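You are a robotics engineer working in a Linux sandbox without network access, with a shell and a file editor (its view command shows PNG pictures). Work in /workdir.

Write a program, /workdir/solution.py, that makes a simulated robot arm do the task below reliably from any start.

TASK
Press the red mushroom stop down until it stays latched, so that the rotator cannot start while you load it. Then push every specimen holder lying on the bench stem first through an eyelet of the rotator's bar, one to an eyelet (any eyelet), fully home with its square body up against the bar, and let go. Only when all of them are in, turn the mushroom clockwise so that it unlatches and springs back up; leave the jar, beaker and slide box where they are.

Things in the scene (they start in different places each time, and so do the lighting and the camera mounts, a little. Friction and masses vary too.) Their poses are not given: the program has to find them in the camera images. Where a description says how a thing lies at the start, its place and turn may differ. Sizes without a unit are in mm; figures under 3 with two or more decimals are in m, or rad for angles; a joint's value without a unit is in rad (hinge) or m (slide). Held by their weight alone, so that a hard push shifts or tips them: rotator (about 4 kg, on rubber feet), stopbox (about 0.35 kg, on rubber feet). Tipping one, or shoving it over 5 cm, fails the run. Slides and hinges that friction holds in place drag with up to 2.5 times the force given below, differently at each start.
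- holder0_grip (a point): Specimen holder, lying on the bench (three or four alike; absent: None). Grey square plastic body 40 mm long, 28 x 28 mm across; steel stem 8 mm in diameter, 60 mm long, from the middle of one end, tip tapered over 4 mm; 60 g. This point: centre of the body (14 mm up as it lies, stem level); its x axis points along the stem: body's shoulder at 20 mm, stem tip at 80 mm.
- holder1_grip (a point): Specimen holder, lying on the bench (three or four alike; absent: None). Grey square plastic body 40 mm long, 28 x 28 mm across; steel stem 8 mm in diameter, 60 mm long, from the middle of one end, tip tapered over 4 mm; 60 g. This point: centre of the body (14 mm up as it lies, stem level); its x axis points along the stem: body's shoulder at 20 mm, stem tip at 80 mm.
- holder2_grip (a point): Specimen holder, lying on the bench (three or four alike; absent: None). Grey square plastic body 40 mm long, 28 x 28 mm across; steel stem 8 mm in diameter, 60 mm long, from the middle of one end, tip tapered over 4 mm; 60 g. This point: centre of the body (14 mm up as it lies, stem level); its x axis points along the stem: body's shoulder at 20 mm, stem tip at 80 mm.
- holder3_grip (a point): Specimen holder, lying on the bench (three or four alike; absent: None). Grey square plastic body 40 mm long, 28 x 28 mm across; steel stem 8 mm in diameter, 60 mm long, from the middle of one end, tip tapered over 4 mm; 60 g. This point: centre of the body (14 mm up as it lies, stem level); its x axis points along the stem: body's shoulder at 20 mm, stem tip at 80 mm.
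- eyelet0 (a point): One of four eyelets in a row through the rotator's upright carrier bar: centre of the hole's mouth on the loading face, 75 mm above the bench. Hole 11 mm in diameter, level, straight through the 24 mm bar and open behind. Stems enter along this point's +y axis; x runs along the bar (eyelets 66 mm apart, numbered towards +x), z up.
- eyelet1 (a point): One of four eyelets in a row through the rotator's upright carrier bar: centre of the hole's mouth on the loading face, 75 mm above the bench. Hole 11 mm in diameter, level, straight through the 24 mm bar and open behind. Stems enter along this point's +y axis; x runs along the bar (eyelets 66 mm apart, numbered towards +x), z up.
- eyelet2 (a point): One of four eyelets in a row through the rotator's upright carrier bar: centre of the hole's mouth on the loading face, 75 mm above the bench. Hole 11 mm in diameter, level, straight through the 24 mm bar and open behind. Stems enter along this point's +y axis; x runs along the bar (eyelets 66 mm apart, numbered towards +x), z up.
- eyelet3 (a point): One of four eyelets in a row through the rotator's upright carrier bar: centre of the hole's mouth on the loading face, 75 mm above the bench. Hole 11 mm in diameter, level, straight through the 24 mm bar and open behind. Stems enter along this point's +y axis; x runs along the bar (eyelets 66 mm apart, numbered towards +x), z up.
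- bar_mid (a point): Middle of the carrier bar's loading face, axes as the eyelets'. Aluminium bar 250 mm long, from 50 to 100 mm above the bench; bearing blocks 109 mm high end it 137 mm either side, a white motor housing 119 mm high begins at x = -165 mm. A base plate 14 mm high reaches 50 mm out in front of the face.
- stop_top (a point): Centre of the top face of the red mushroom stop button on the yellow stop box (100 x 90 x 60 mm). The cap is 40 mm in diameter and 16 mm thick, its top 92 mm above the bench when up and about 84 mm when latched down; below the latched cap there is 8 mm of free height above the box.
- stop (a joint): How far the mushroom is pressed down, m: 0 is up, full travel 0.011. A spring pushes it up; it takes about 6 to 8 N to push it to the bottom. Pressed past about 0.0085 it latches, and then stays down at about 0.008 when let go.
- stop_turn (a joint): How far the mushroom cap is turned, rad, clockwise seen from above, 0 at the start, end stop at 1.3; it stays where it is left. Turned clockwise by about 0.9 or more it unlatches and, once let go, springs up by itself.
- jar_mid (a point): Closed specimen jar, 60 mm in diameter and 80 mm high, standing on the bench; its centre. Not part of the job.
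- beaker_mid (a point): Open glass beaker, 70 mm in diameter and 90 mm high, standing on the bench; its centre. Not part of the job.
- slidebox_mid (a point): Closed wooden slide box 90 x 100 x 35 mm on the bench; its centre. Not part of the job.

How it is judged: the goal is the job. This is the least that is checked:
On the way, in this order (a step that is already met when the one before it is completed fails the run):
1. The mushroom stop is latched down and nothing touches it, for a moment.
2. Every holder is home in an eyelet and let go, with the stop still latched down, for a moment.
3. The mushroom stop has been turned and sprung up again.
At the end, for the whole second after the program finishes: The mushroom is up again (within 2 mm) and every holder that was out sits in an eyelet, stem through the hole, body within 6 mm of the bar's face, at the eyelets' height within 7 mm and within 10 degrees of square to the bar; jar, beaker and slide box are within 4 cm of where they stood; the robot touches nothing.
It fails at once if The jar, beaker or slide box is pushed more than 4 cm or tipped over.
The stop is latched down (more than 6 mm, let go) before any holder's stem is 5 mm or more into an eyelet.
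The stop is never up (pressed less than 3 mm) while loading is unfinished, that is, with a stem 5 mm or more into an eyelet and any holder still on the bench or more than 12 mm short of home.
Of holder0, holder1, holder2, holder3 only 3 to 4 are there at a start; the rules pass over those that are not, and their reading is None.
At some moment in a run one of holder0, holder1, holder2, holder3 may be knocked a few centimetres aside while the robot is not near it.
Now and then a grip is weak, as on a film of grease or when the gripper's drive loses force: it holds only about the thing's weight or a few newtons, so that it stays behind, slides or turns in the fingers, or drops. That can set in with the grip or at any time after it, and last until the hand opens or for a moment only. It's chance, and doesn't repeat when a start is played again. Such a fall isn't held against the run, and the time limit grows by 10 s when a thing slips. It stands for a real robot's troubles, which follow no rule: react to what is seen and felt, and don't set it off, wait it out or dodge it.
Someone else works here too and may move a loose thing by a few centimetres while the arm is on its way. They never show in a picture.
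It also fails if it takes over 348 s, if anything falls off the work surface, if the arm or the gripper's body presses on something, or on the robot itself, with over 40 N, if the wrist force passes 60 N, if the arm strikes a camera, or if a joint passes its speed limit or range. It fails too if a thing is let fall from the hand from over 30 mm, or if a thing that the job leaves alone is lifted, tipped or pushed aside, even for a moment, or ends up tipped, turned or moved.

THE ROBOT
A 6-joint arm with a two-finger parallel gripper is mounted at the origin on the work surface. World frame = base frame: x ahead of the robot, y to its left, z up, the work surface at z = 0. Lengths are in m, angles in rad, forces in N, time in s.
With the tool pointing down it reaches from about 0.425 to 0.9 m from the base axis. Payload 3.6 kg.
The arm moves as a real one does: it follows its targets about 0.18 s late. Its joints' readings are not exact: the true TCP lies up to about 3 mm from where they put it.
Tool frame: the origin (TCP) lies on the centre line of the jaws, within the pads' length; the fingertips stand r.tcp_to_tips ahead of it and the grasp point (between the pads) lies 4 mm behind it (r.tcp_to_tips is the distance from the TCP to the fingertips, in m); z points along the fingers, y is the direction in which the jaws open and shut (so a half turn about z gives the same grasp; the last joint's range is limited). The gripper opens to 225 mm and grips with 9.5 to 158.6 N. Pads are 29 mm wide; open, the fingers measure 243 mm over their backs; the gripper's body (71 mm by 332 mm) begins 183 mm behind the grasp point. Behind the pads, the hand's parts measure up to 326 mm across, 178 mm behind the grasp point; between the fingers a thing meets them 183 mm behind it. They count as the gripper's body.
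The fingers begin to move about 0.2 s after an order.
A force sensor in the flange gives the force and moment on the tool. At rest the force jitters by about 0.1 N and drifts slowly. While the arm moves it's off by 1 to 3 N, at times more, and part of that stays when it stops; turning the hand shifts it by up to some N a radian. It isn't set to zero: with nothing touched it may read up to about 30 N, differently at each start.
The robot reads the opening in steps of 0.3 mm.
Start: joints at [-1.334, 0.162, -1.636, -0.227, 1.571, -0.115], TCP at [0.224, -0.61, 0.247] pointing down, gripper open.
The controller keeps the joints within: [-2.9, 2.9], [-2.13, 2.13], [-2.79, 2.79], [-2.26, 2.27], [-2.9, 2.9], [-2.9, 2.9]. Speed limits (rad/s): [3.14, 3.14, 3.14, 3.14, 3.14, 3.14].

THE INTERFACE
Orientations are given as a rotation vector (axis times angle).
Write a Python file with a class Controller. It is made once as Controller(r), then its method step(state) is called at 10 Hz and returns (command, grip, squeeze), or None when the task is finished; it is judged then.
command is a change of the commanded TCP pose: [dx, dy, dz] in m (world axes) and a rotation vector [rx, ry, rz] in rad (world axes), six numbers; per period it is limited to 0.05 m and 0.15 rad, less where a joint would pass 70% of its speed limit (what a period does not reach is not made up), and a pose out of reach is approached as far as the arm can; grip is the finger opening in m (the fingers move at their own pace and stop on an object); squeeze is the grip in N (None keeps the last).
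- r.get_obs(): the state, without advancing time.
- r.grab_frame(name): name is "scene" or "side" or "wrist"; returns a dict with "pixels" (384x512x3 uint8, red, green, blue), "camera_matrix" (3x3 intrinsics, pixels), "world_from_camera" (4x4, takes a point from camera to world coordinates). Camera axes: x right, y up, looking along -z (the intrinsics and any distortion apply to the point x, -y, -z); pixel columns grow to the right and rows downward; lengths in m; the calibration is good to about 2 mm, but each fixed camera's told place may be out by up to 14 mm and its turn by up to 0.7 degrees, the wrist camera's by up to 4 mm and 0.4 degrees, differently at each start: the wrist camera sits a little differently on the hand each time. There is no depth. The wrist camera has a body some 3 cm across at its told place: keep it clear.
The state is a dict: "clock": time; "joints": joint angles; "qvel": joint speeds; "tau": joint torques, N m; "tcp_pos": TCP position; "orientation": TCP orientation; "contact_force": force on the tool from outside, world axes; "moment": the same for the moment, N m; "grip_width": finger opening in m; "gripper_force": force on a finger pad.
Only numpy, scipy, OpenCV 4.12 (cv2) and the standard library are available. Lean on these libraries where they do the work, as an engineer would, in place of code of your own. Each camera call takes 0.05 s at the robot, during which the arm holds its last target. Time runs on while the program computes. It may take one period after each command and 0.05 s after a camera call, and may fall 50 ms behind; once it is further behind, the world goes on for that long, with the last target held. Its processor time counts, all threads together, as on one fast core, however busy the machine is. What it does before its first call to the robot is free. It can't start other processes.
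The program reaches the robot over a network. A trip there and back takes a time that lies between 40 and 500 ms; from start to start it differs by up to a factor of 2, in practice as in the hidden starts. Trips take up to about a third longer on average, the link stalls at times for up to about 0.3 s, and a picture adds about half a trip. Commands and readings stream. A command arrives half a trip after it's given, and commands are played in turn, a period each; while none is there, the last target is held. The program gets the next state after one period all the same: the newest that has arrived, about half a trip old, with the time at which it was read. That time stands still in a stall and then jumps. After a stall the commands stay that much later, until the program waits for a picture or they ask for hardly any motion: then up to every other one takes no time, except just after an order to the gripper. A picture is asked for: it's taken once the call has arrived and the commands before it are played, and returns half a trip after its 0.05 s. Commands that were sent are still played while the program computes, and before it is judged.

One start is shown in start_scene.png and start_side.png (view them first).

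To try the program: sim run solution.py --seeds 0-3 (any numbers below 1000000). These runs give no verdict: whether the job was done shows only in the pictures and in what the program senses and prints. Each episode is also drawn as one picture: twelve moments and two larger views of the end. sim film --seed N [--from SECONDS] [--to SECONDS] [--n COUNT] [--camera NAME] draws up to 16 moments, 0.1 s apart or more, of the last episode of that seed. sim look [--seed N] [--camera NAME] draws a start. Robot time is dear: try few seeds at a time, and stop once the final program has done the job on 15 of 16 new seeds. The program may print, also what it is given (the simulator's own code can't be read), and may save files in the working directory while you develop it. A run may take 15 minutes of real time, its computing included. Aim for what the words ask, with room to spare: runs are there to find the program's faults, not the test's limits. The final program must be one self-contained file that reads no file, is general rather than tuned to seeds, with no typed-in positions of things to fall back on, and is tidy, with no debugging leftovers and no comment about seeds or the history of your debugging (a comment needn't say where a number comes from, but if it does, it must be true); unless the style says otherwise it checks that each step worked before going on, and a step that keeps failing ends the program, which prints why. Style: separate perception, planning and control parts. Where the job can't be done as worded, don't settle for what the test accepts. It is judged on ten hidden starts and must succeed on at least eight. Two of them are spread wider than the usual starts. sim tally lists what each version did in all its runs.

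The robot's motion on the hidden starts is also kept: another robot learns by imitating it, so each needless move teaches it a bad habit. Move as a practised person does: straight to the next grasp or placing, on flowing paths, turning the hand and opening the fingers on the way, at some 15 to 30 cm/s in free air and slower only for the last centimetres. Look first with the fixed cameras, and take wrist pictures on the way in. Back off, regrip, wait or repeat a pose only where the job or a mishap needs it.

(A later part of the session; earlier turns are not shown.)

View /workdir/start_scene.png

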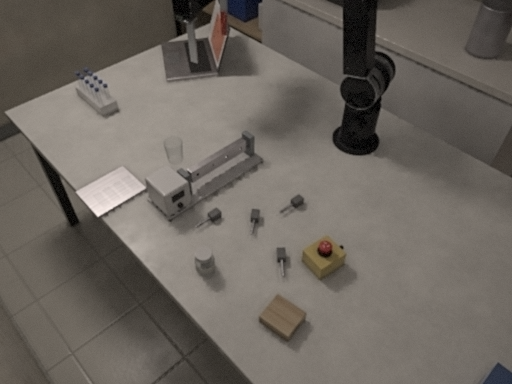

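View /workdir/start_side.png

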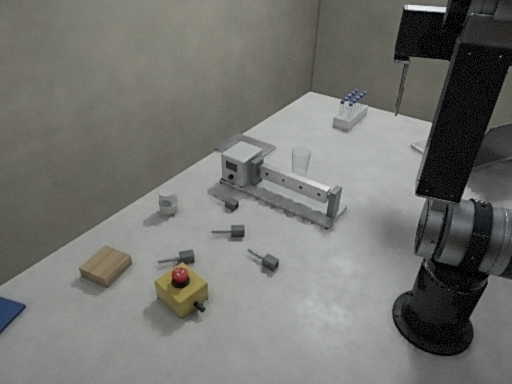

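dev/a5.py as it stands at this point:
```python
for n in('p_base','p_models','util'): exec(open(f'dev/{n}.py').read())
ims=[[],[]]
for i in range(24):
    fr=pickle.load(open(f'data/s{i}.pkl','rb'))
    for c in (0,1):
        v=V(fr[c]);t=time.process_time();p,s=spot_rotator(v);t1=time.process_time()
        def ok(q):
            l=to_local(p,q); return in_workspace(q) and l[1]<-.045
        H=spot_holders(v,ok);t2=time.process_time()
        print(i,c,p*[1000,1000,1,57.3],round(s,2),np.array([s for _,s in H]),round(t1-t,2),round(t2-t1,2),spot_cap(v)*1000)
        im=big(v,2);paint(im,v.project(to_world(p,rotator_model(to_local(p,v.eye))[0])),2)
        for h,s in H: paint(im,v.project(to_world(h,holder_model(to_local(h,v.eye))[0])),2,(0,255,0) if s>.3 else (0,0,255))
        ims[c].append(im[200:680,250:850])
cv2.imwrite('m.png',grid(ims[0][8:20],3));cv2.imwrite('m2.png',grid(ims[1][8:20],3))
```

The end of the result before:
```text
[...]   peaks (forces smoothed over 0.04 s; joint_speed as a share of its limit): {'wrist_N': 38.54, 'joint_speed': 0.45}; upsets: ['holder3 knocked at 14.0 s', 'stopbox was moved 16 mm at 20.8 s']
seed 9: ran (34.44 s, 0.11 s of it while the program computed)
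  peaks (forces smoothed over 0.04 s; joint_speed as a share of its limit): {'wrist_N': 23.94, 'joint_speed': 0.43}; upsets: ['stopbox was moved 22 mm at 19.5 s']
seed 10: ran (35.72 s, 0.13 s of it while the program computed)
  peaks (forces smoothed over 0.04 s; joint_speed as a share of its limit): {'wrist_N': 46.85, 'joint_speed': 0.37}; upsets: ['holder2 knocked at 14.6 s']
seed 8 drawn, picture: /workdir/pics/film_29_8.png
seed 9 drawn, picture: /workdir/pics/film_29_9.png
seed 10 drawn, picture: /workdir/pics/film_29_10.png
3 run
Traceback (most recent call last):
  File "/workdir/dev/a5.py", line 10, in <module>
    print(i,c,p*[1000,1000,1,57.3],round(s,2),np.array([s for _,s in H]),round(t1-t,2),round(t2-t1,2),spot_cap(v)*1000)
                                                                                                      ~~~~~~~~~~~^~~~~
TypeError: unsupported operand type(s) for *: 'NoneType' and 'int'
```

```bash
cd /workdir; cat > dev/a6.py <<'E'
for n in('p_base','p_models','util'): exec(open(f'dev/{n}.py').read())
ims=[]
for fn in sorted(glob.glob('data/p3*')):
    fr,log=pickle.load(open(fn,'rb')); i0=fr[0]['i0']; f0=log[i0][0]['contact_force']; print(fn)
    for st,p,y,g in log[i0+12:-8]:
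        print(round(st['clock'],2),round(p[2]*1000-8,1),round(st['tcp_pos'][2]*1000-8,2),(st['contact_force']-f0).round(1))
    ims+=[f['pixels'][:300,:,::-1] for f in fr[3:13]]
cv2.imwrite('m.png',grid(ims[:10]+ims[12:14]+ims[17:20]+ims[22:24]+ims[27:30],4))
E
python3 dev/a6.py
```

View /workdir/m.png

```text
data/p3_1799218730794.pkl
24.52 94.8 97.69 [ 0.1 -0.5 -0.1]
24.61 94.4 97.31 [0.1 0.1 0.2]
24.72 94.0 96.92 [ 0.2 -0.   0.1]
24.82 93.6 96.51 [-0.   0.1  0.2]
24.92 93.2 96.1 [-0.   0.1  0.1]
25.0 92.8 95.77 [-0.3  0.1 -0.1]
25.08 92.4 95.44 [-0.   0.1 -0. ]
25.21 92.0 94.94 [-0.5  0.1 -0.1]
25.31 91.6 94.54 [ 0.1 -0.1 -0.4]
25.41 91.2 94.15 [-0.1 -0.1 -0.3]
25.51 90.8 93.72 [-0.3 -0.2  0.1]
25.61 90.4 93.34 [ 0.2 -0.1 -0.2]
25.7 90.0 92.96 [-0.4  0.1 -0.2]
25.8 89.6 92.57 [-0.3 -0.2  0. ]
25.92 89.2 92.1 [-0.3 -0.   0. ]
26.0 88.8 91.75 [0.  0.1 0. ]
26.11 88.4 91.36 [-0.   0.2 -0.2]
26.21 88.0 90.96 [ 0.   0.1 -0.1]
26.27 87.6 90.72 [-0.1 -0.1 -0.2]
26.42 87.2 90.22 [-1.5 -1.1  2.9]
26.5 86.8 89.94 [-1.9 -1.1  3.8]
26.58 86.4 89.64 [-2.1 -1.6  4.5]
26.72 86.0 89.19 [-2.3 -1.7  4.8]
26.8 85.6 88.84 [-2.7 -1.6  5.7]
26.85 85.2 88.63 [-2.8 -1.6  5.1]
26.99 84.8 88.12 [-3.2 -1.7  6.3]
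27.12 84.4 87.57 [-3.3 -1.9  6. ]
27.22 84.0 87.26 [-3.  -2.2  5.8]
27.31 83.6 86.84 [-3.  -1.7  6.7]
27.41 83.2 86.45 [-3.  -1.6  4.7]
27.5 82.8 86.02 [-2.4 -1.3  5.1]
27.61 82.4 85.57 [-2.1 -0.7  4.2]
27.73 82.0 85.03 [-1.9 -1.2  4.4]
27.81 81.6 84.64 [-1.4 -0.6  4.4]
27.91 81.2 84.25 [-1.5 -0.8  3.7]
27.93 80.8 84.11 [-0.9 -0.5  3.3]
27.93 80.4 84.11 [-0.9 -0.5  3.3]
28.18 80.0 83.12 [-0.3 -1.   3.7]
28.23 79.6 82.9 [-0.1 -1.1  3.3]
28.42 79.2 82.55 [-0.2 -1.2  3.7]
28.44 78.8 82.53 [-0.3 -1.3  4. ]
28.54 78.4 82.26 [-0.4 -1.1  4.4]
28.69 78.0 81.68 [-0.  -1.9  4.2]
28.79 77.6 81.28 [-0.  -2.1  4.1]
28.9 77.2 80.86 [ 0.2 -1.9  4.4]
28.98 76.8 80.51 [-0.  -2.2  4.6]
29.11 76.4 79.99 [ 0.2 -2.3  4.6]
29.15 76.0 79.87 [ 0.  -2.1  4.6]
29.3 75.6 79.23 [-0.3 -2.2  5.5]
29.38 75.2 79.14 [-2.7 -3.6  9.8]
29.43 76.2 79.06 [-3.5 -4.4 12.3]
29.52 77.2 78.93 [-5.7 -6.7 16.7]
29.73 78.2 78.71 [-9.3 -9.7 24.6]
29.82 79.2 78.62 [-10.6 -10.7  28.4]
29.92 80.2 78.55 [-12.3 -11.7  31.9]
30.02 81.2 78.52 [-13.8 -12.9  36.2]
30.08 82.2 78.51 [-14.2 -13.3  37.5]
30.18 83.2 78.56 [-14.  -13.1  37.1]
30.27 84.2 78.56 [-14.  -13.5  37.6]
30.42 85.2 78.54 [-14.  -13.2  37.2]
30.51 86.2 78.34 [-13.6 -13.9  38.4]
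30.62 87.2 78.17 [-7.4 -9.1 43.8]
30.67 88.2 78.26 [-3.7 -6.2 40.3]
30.77 89.2 78.62 [ 0.7 -3.1 29.6]
30.88 90.2 78.95 [ 5.2  1.2 19.2]
31.02 91.2 79.11 [ 6.   2.9 11.1]
31.11 92.2 79.24 [4.9 2.7 7.3]
31.22 93.2 79.26 [3.4 2.1 3.5]
31.32 94.2 80.21 [2.9 2.  2.9]
31.42 95.2 82.69 [ 0.3 -0.8  0.2]
31.48 96.2 84.16 [-0.5  0.2 -0.5]
31.62 97.2 88.28 [ 0.4 -0.2 -0.2]
31.72 98.2 90.12 [-0.2  0.4 -0.7]
31.79 99.2 91.3 [ 0.1 -0.2 -0.7]
31.86 100.2 92.23 [ 0.2  0.3 -0.8]
data/p3_1799218736761.pkl
24.23 94.8 98.07 [-0.  -0.2  0.1]
24.32 94.4 97.74 [-0.1 -0.2  0.3]
24.42 94.0 97.33 [-0.1  0.   0.2]
24.52 93.6 96.96 [ 0.2 -0.3  0.4]
24.69 93.2 96.29 [ 0.1 -0.1  0.2]
24.77 92.8 96.0 [-0.2 -0.4  0.4]
24.88 92.4 95.51 [0.2 0.1 0.5]
24.98 92.0 95.12 [0.3 0.1 0.4]
25.08 91.6 94.74 [0.4 0.1 0.1]
25.16 91.2 94.44 [ 0.1 -0.1  0.1]
25.28 90.8 93.92 [ 0.4 -0.   0.5]
25.36 90.4 93.63 [ 0.4 -0.1  0.2]
25.43 90.0 93.33 [ 0.2 -0.2  0.1]
25.55 89.6 92.88 [ 0.1 -0.3  0.1]
25.65 89.2 92.44 [ 0.2 -0.2  0.3]
25.75 88.8 92.07 [-0.2 -0.2  0.3]
25.87 88.4 91.6 [-0.  -0.2  0.3]
25.95 88.0 91.25 [ 0.  -0.1  0.3]
26.02 87.6 91.02 [ 0.  -0.1  0.4]
26.06 87.2 90.83 [ 0.  -0.1  0.5]
26.27 86.8 90.08 [-1.5 -1.4  3.2]
26.33 86.4 89.92 [-1.6 -1.3  3.3]
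26.49 86.0 89.36 [-2.1 -1.5  4.9]
26.57 85.6 89.08 [-2.7 -1.7  5.1]
26.68 85.2 88.68 [-2.5 -2.   5.4]
26.75 84.8 88.45 [-3.3 -2.5  7.1]
26.86 84.4 88.0 [-3.2 -2.2  6.8]
26.97 84.0 87.55 [-3.3 -2.7  6.3]
27.07 83.6 87.2 [-3.2 -2.8  5.7]
27.18 83.2 86.73 [-4.  -3.1  8.3]
27.27 82.8 86.46 [-2.8 -2.4  6.8]
27.38 82.4 85.89 [-1.9 -1.9  5.1]
27.47 82.0 85.55 [-1.9 -1.5  4.8]
27.55 81.6 85.17 [-1.8 -1.5  5. ]
27.67 81.2 84.61 [-1.5 -1.   4.1]
27.77 80.8 84.15 [-1.  -0.8  4. ]
27.88 80.4 83.65 [-0.7 -1.   4. ]
27.98 80.0 83.26 [-0.7 -1.   4.1]
28.05 79.6 82.96 [-0.4 -0.5  3.7]
28.15 79.2 82.61 [-0.4 -0.5  3.2]
28.28 78.8 82.08 [-1.  -1.   4.4]
28.38 78.4 81.69 [-1.  -1.   4.5]
28.48 78.0 81.33 [-0.7 -1.1  4.6]
28.59 77.6 80.83 [-0.3 -0.9  4.6]
28.69 77.2 80.41 [-0.8 -0.9  4.9]
28.77 76.8 80.09 [-0.9 -0.9  4.9]
28.86 76.4 79.78 [-0.5 -0.8  5. ]
28.94 76.0 79.42 [-0.3 -0.9  5.1]
29.09 75.6 78.97 [-2.6 -2.5  8.9]
29.18 76.6 78.83 [-5.2 -3.4 13. ]
29.28 77.6 78.74 [-7.5 -5.4 17.2]
29.38 78.6 78.68 [-9.6 -6.9 20.9]
29.47 79.6 78.54 [-11.7  -8.4  24.6]
29.58 80.6 78.44 [-12.3  -7.9  27.4]
29.68 81.6 78.4 [-14.5 -10.   30.4]
29.76 82.6 78.37 [-14.5  -9.6  30.2]
29.87 83.6 78.37 [-14.5  -9.7  30.1]
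29.96 84.6 78.38 [-14.3  -9.7  30. ]
29.99 85.6 78.38 [-14.4  -9.6  30.3]
30.09 86.6 78.32 [-13.3  -8.9  31.6]
30.27 87.6 78.18 [-3.6 -3.4 35.4]
30.36 88.6 78.48 [ 0.9  0.5 24.8]
30.46 89.6 78.75 [ 5.8  4.6 15.8]
30.57 90.6 78.9 [ 6.4  3.5 11.1]
30.66 91.6 79.02 [5.6 2.7 8.3]
30.75 92.6 79.12 [4.4 2.1 5.5]
30.84 93.6 79.25 [3.5 2.  3.4]
30.96 94.6 81.66 [-0.1  0.3  3.8]
31.05 95.6 84.01 [ 0.2  0.1 -1.2]
31.18 96.6 87.84 [ 0.4 -0.1 -0.3]
31.27 97.6 89.94 [-0.2 -0.5 -0.2]
31.38 98.6 91.71 [ 0.4  0.  -0.5]
31.48 99.6 93.0 [ 0.3 -0.3 -0.9]
31.53 100.6 93.75 [ 0.4  0.2 -0.7]
data/p3_1799218738393.pkl
23.1 94.8 97.52 [-0.2 -0.4  0.5]
23.19 94.4 97.16 [-0.5 -0.4 -0.2]
23.26 94.0 96.9 [-0.2 -0.4  0.1]
23.38 93.6 96.4 [ 0.1 -0.2 -0.2]
23.48 93.2 96.04 [-0.2 -0.1  0. ]
23.6 92.8 95.52 [-0.3 -0.3 -0. ]
23.68 92.4 95.28 [ 0.1 -0.1 -0. ]
23.77 92.0 94.84 [ 0.1 -0.3 -0.2]
23.88 91.6 94.44 [-0.1 -0.6 -0. ]
23.98 91.2 94.05 [-0.1 -0.4  0. ]
24.08 90.8 93.63 [-0.1 -0.5 -0. ]
24.19 90.4 93.19 [-0.3 -0.6 -0.3]
24.25 90.0 92.93 [-0.2 -0.4 -0.2]
24.38 89.6 92.43 [ 0.1 -0.7 -0.1]
24.47 89.2 92.11 [ 0.3 -0.6 -0.2]
24.58 88.8 91.61 [ 0.1 -0.3 -0.3]
24.68 88.4 91.18 [-0.1 -0.4  0.1]
24.79 88.0 90.81 [-0.1 -0.2  0.2]
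24.88 87.6 90.41 [-0.2 -0.4 -0.1]
24.99 87.2 89.96 [-0.1 -0.3  0.2]
25.09 86.8 89.62 [-0.3 -0.4  0.3]
25.16 86.4 89.33 [-0.2  0.   0.5]
25.26 86.0 89.03 [-0.6 -0.4  1.4]
25.38 85.6 88.68 [-0.6 -0.3  2.8]
25.48 85.2 88.3 [-0.6 -0.7  3.8]
25.55 84.8 88.0 [-0.9 -0.9  4.3]
25.64 84.4 87.73 [-0.7 -0.5  4.9]
25.79 84.0 87.19 [-1.1 -1.2  5.7]
25.86 83.6 86.88 [-1.4 -0.9  5.5]
25.96 83.2 86.59 [-1.1 -0.7  5.4]
26.07 82.8 86.19 [-1.5 -1.1  6.8]
26.07 82.4 86.19 [-1.5 -1.1  6.8]
26.29 82.0 85.36 [-0.8 -0.3  6. ]
26.38 81.6 85.03 [-1.5 -0.7  7.1]
26.48 81.2 84.82 [-1.7 -0.7  8.5]
26.57 80.8 84.45 [-0.8 -0.3  6.2]
26.67 80.4 84.12 [-1.4 -0.5  7.3]
26.75 80.0 83.69 [-0.3  0.8  4. ]
26.87 79.6 83.22 [0.1 1.  5. ]
26.98 79.2 82.66 [0.4 1.3 4.5]
27.09 78.8 82.08 [1.3 1.7 4.1]
27.18 78.4 81.66 [1.7 1.8 3.7]
27.29 78.0 81.08 [1.6 1.6 3.7]
27.32 77.6 80.95 [1.3 1.6 3.7]
27.46 77.2 80.32 [1.6 1.5 4.4]
27.59 76.8 79.86 [1.5 1.5 4.5]
27.66 76.4 79.57 [1.7 1.4 4.5]
27.78 76.0 79.07 [1.5 1.6 4.3]
27.89 75.6 78.59 [2.  0.9 4.2]
27.98 75.2 78.23 [2.1 0.7 4.8]
28.09 74.8 77.79 [1.9 0.7 4.6]
28.18 74.4 77.44 [1.8 0.8 4.8]
28.28 74.0 77.05 [2.  0.7 5.1]
28.38 73.6 76.82 [1.6 0.2 7.5]
28.48 73.2 76.64 [ 0.6 -0.4  9.6]
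28.57 74.2 76.39 [-0.1 -1.3 11.6]
28.69 75.2 76.16 [-1.2 -1.9 14.2]
28.77 76.2 76.0 [-1.4 -1.3 15. ]
28.88 77.2 75.74 [-2.  -1.6 16.3]
28.98 78.2 75.58 [-3.  -1.9 18.8]
29.09 79.2 75.53 [ 1.1  0.9 13.8]
29.16 80.2 75.54 [ 1.   0.8 13.7]
29.29 81.2 75.56 [ 0.7  0.7 13.8]
29.38 82.2 75.53 [ 1.2  0.8 13.9]
29.48 83.2 75.44 [ 3.7  2.7 16.9]
29.54 84.2 75.31 [ 6.   5.1 19.9]
29.68 85.2 75.23 [ 6.5  5.  19.3]
29.79 86.2 75.46 [ 5.6  4.6 15.6]
29.88 87.2 75.61 [ 4.7  3.9 12.8]
29.99 88.2 75.82 [4.  3.5 9.3]
30.07 89.2 75.96 [3.3 2.9 7.1]
30.15 90.2 76.14 [2.5 1.9 4.7]
30.27 91.2 77.46 [2.1 1.  3.1]
30.34 92.2 79.42 [ 0.4 -0.6  1.9]
30.49 93.2 83.83 [ 0.1 -0.5 -0.8]
30.57 94.2 86.12 [-0.1 -0.7 -0.5]
30.66 95.2 87.88 [ 0.3 -0.1 -0.9]
30.77 96.2 89.67 [ 0.2  0.  -0.3]
30.87 97.2 90.97 [ 0.1 -0.6 -0.5]
30.99 98.2 92.43 [ 0.2 -0.1 -0.8]
```

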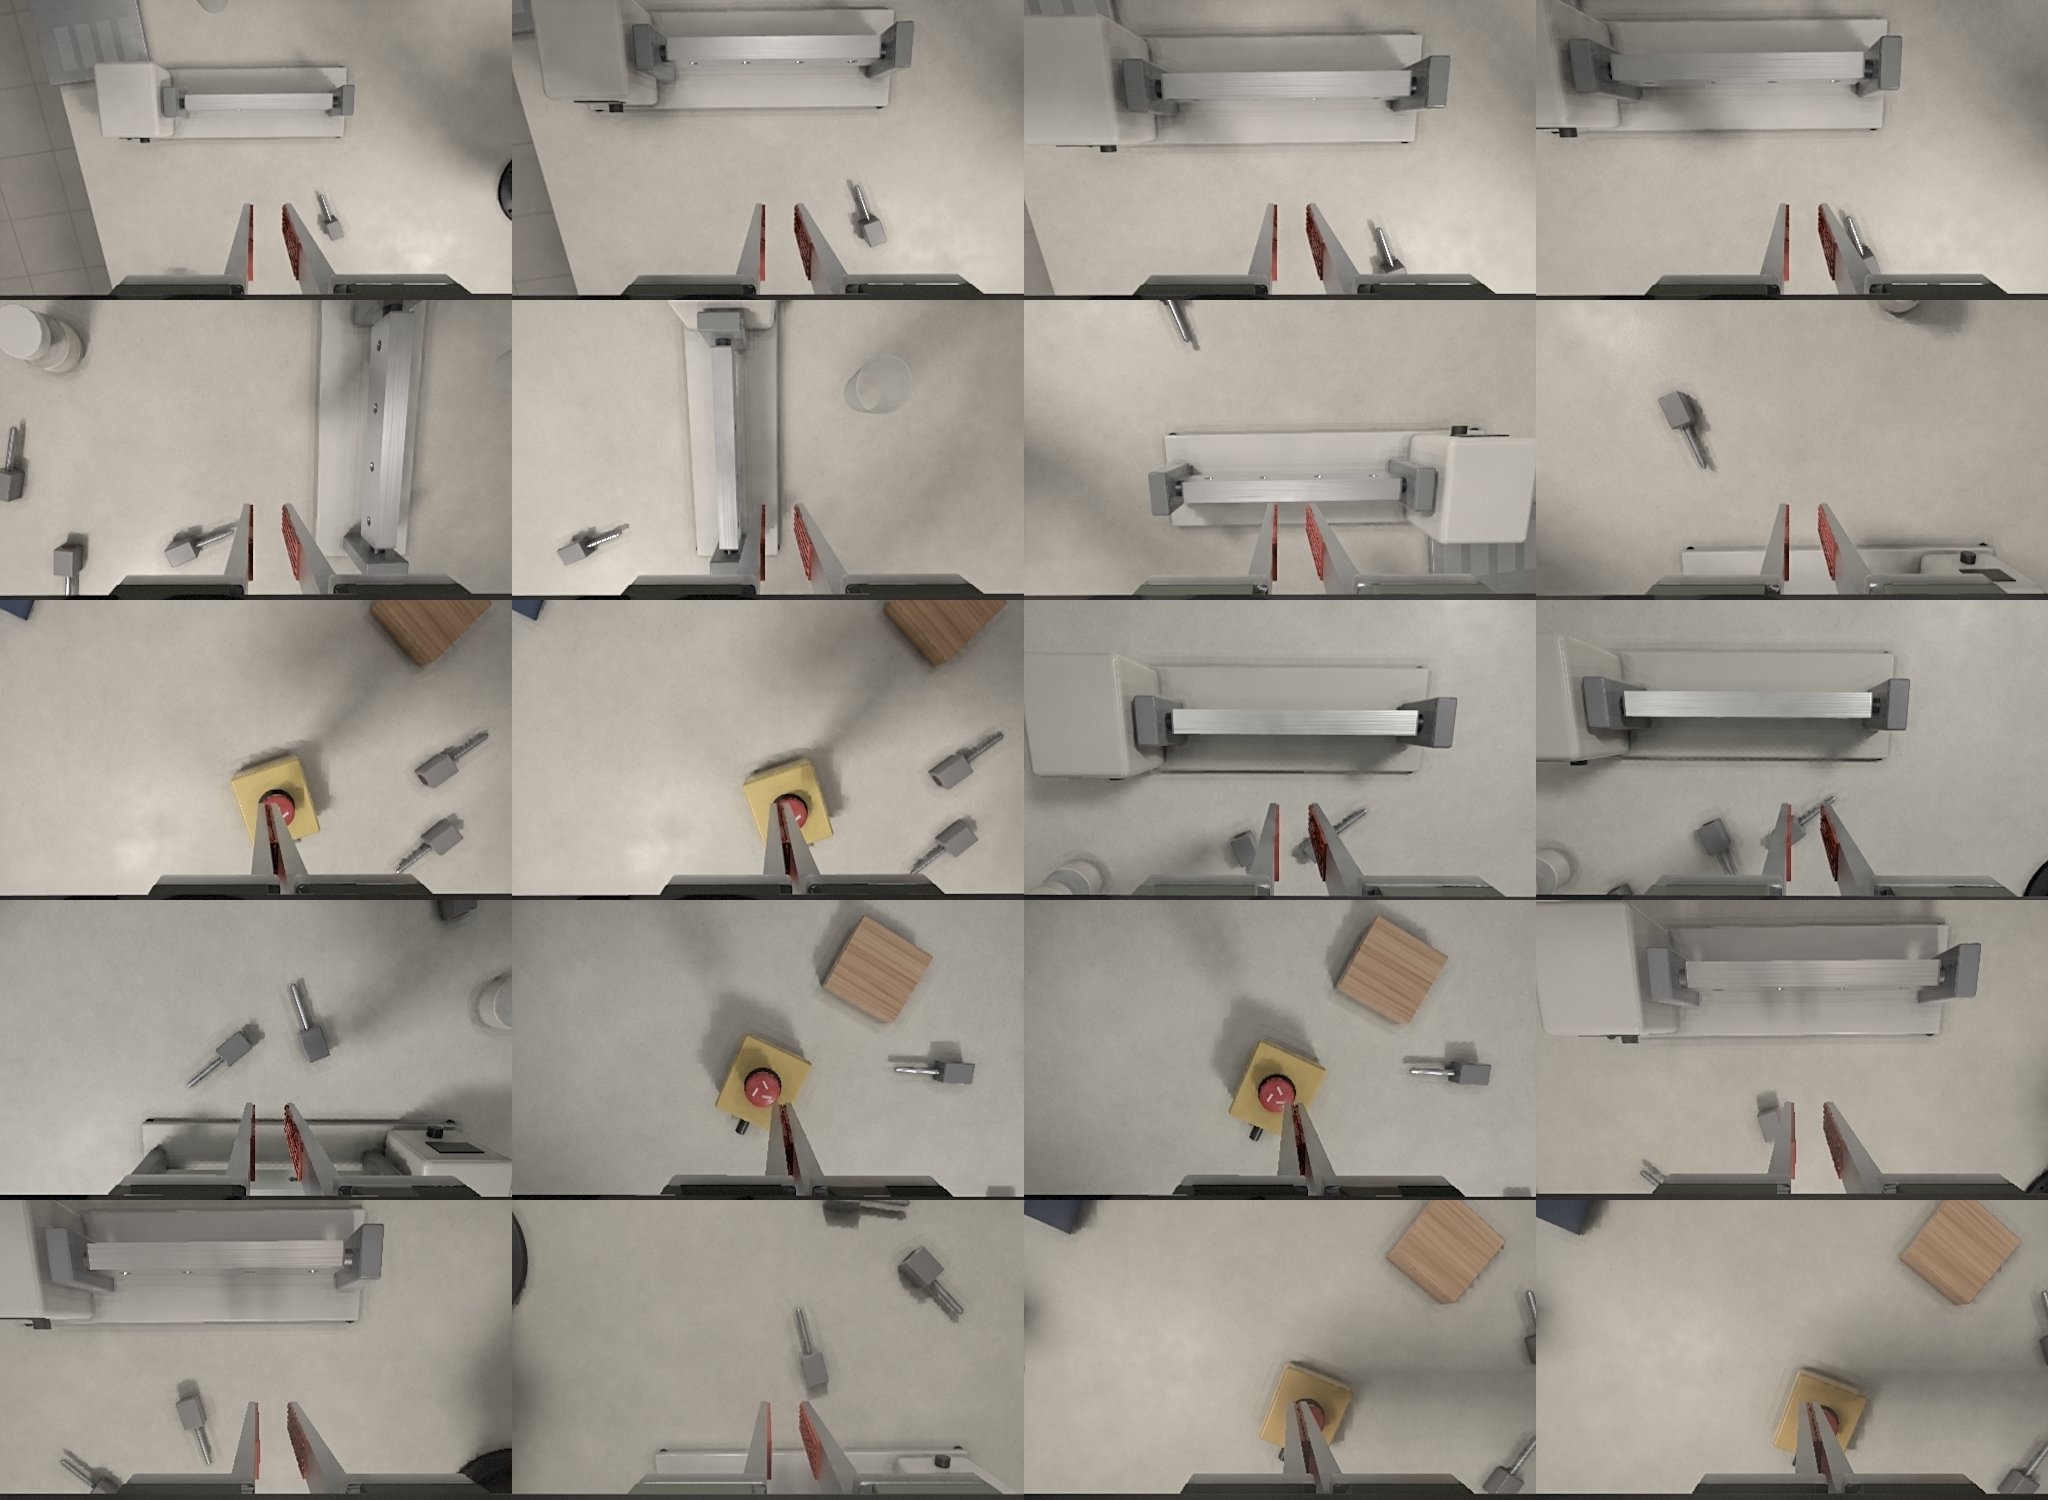

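```bash
cd /workdir; cat > dev/a7.py <<'E'
for n in('p_base','p_models','util'): exec(open(f'dev/{n}.py').read())
import sys
runs=[pickle.load(open(fn,'rb'))[0] for fn in sorted(glob.glob('data/p3*'))]
f=runs[0][2];M0=np.linalg.inv(rigid(f['obs']['orientation'],f['obs']['tcp_pos']))@f['world_from_camera']
names='f barx bary0 bary1 bx0 bx1 by0 by1 hx0 hx1 hy0 hy1 px0 px1 py0 py1 padx cx cy'.split()
g0=np.array([12,125,0,24,137,157,-10,34,-259,-165,-44,68,-265,165,-50,74,13.3,0,0.])
def boxes(g):
    f,barx,bary0,bary1,bx0,bx1,by0,by1,hx0,hx1,hy0,hy1,px0,px1,py0,py1=g[:16]
    return np.array([[[-barx,bary0,50],[barx,bary1,100]],[[bx0,by0,14],[bx1,by1,109]],[[-bx1,by0,14],[-bx0,by1,109]],[[hx0,hy0,14],[hx1,hy1,119]],[[px0,py0,13],[px1,py1,14]]])*MM
B0=boxes(g0)
def mount(h):
    M=M0.copy();M[:3,:3]=Rotation.from_rotvec(h[3:6]*MM).as_matrix()@M0[:3,:3];M[:3,3]+=h[:3]*MM;return M
def setv(v,f,g,h,tool=False):
    T=mount(h) if tool else f['world_from_camera']@np.linalg.inv(M0)@mount(h)
    v.axes=T[:3,:3]*[1,-1,-1];v.eye=T[:3,3];v.focal=np.diag(f['camera_matrix'])[:2]*(1+g[0]*MM);v.centre=f['camera_matrix'][:2,2]+g[17:19]
views=[[V(f) for f in fr[:11]] for fr in runs];P=[]
for fr,vs in zip(runs,views):
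    setv(vs[5],fr[5],g0,np.zeros(6));p,s=search_pose(vs[5],rotator_model,fr[0]['rot'],.03,.002,fr[0]['rot'][3]+np.linspace(-.03,.03,5));print(s,(p-fr[0]['rot'])*1000);P.append(p)
def which(e):
    m=e[:,2];return np.argmin(np.linalg.norm(m[:,None]-B0.mean(1),axis=2),1)
def warp(e,k,g):
    B=boxes(g);u=(e-B0[k,0][:,None])/(B0[k,1]-B0[k,0])[:,None];return B[k,0][:,None]+u*(B[k,1]-B[k,0])[:,None]
def pads(g,h):
    E=[]
    for s in(-1,1):
        ins=[0,s*h,-.03]
        E+=[line_edges([-.011,s*h,.008],[.011,s*h,.008],ins,.005),line_edges([-g[16]*MM,s*h,.004],[-g[16]*MM,s*h,-.086],ins,.01)]
    return np.concatenate(E)
n=len(g0)
for usepads in (0,1):
  x=np.r_[g0,np.zeros(12*3)]
  def draw(x,r,i,e,k):
    g=x[:n];h=x[n+12*r:n+12*r+12];v=views[r][i];setv(v,runs[r][i],g,h,i==2)
    if i==2: return v.project(pads(g,.1125))
    return v.project(to_world(P[r]+h[6:10]*MM,transform(rigid([h[10]*MM,h[11]*MM,0],[0,0,0]),warp(e,k,g))))
  for reach in (7,4,2.5,1.5,1.5):
    obs=[]
    for r in range(3):
        for i in range(3-usepads,11):
            v=views[r][i];setv(v,runs[r][i],x[:n],x[n+12*r:]);e,pol=rotator_model(to_local(P[r],v.eye));k=which(e)
            if i>2: v.clear[272:]=0;v.clear[200:,225:335]=0
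            else: pol=1
            obs.append((r,i,e,k)+measure_edges(v,v.grey,draw(x,r,i,e,k),pol,reach))
    def miss(x): return [((draw(x,r,i,e,k)[:,:2].mean(1)-pt)*nn).sum(1)*np.sqrt(w)*(1 if i==2 else np.where(k>2,.5,1)) for r,i,e,k,pt,nn,w in obs]
    res=least_squares(lambda x:np.r_[np.concatenate(miss(x)),(x[:n]-g0)*.03,x[n:]*.03,(x[2]+x[3]-24)*3],x,loss='cauchy',f_scale=reach/4,max_nfev=15);x=res.x
  print(dict(zip(names,x[:n].round(2).tolist())));print(x[n:].reshape(3,12));print(np.array([np.median(abs(m[m!=0])) for m in miss(x)]))
E
OMP_NUM_THREADS=1 python3 dev/a7.py
```

```text
0.28581622 [  6. -24.   0.   0.]
0.45576945 [ -4.  14.   0. -15.]
0.2184331 [  6. -30.   0.   0.]
{'f': -4.35, 'barx': 124.21, 'bary0': -0.07, 'bary1': 24.07, 'bx0': 138.57, 'bx1': 157.62, 'by0': -11.97, 'by1': 35.87, 'hx0': -259.13, 'hx1': -163.86, 'hy0': -44.56, 'hy1': 70.79, 'px0': -263.36, 'px1': 168.29, 'py0': -49.91, 'py1': 78.59, 'padx': 13.3, 'cx': 0.83, 'cy': -0.15}
[[ 2.25  2.07  1.47 -3.62 -0.51 14.11 -6.42 -0.73 -2.55 -3.35 -1.66 -3.48]
 [ 0.43  1.38 -2.14  2.83  2.33  7.35  0.06 -1.68  4.05  0.79  3.81 -3.15]
 [ 0.69 -2.37  6.35 -0.93 -4.58 12.56 -7.23 -1.25 -4.44 -3.57 -4.15 -6.02]]
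[0.23 0.22 0.23 0.18 0.12 0.19 0.22 0.17 0.24 0.24 0.19 0.26 0.17 0.23 0.22 0.27 0.24 0.24 0.25 0.22 0.08 0.22 0.19 0.14]
{'f': -6.62, 'barx': 124.27, 'bary0': -0.07, 'bary1': 24.07, 'bx0': 138.54, 'bx1': 157.6, 'by0': -11.95, 'by1': 35.86, 'hx0': -259.49, 'hx1': -163.79, 'hy0': -44.51, 'hy1': 70.84, 'px0': -264.16, 'px1': 168.28, 'py0': -49.9, 'py1': 78.63, 'padx': 13.07, 'cx': 1.08, 'cy': -0.74}
[[ 2.38  2.73  4.75 -2.68  0.45 12.04 -6.25 -0.69 -4.84 -1.16 -2.27 -2.83]
 [ 0.46  2.05  7.67  3.86  3.57  5.63  0.14 -1.69 -4.9   2.65  3.81 -2.3 ]
 [ 0.95 -1.6   7.81  0.39 -3.97  9.16 -6.99 -1.18 -5.04  0.21 -4.82 -4.93]]
[0.27 0.23 0.22 0.24 0.22 0.14 0.2  0.2  0.25 0.21 0.24 0.24 0.21 0.27 0.18 0.23 0.23 0.25 0.34 0.24 0.23 0.25 0.23 0.16 0.22 0.19 0.14]
```

```bash
cd /workdir; cat > dev/a8.py <<'E'
for n in('p_base','p_models','util'): exec(open(f'dev/{n}.py').read())
L=[l[0] for fn in glob.glob('data/p[13]*') for l in pickle.load(open(fn,'rb'))[1]]
q=np.array([l['joints'] for l in L]);p=np.array([l['tcp_pos'] for l in L])
r=p[:,0]*np.cos(q[:,0])+p[:,1]*np.sin(q[:,0]);t=-p[:,0]*np.sin(q[:,0])+p[:,1]*np.cos(q[:,0])
print(t.mean(),t.std());a=q[:,1];b=q[:,1]-q[:,2];c=b+q[:,3];print(c.mean(),c.std())
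A=np.c_[np.ones(len(a)),np.exp(1j*a),np.exp(1j*b),np.exp(1j*c)];k=np.linalg.lstsq(A,p[:,2]+1j*r,rcond=None)[0];print(k*1000,abs(A@k-p[:,2]-1j*r).std())
E
python3 dev/a8.py
```

```text
0.07475303906711103 0.0003092440202572133
1.5702868826723053 0.0034465243932210532
[279.9   +0.j   429.4   +0.j   344.54  +0.j   240.9 +379.78j] 5.9341518892913124e-08
```

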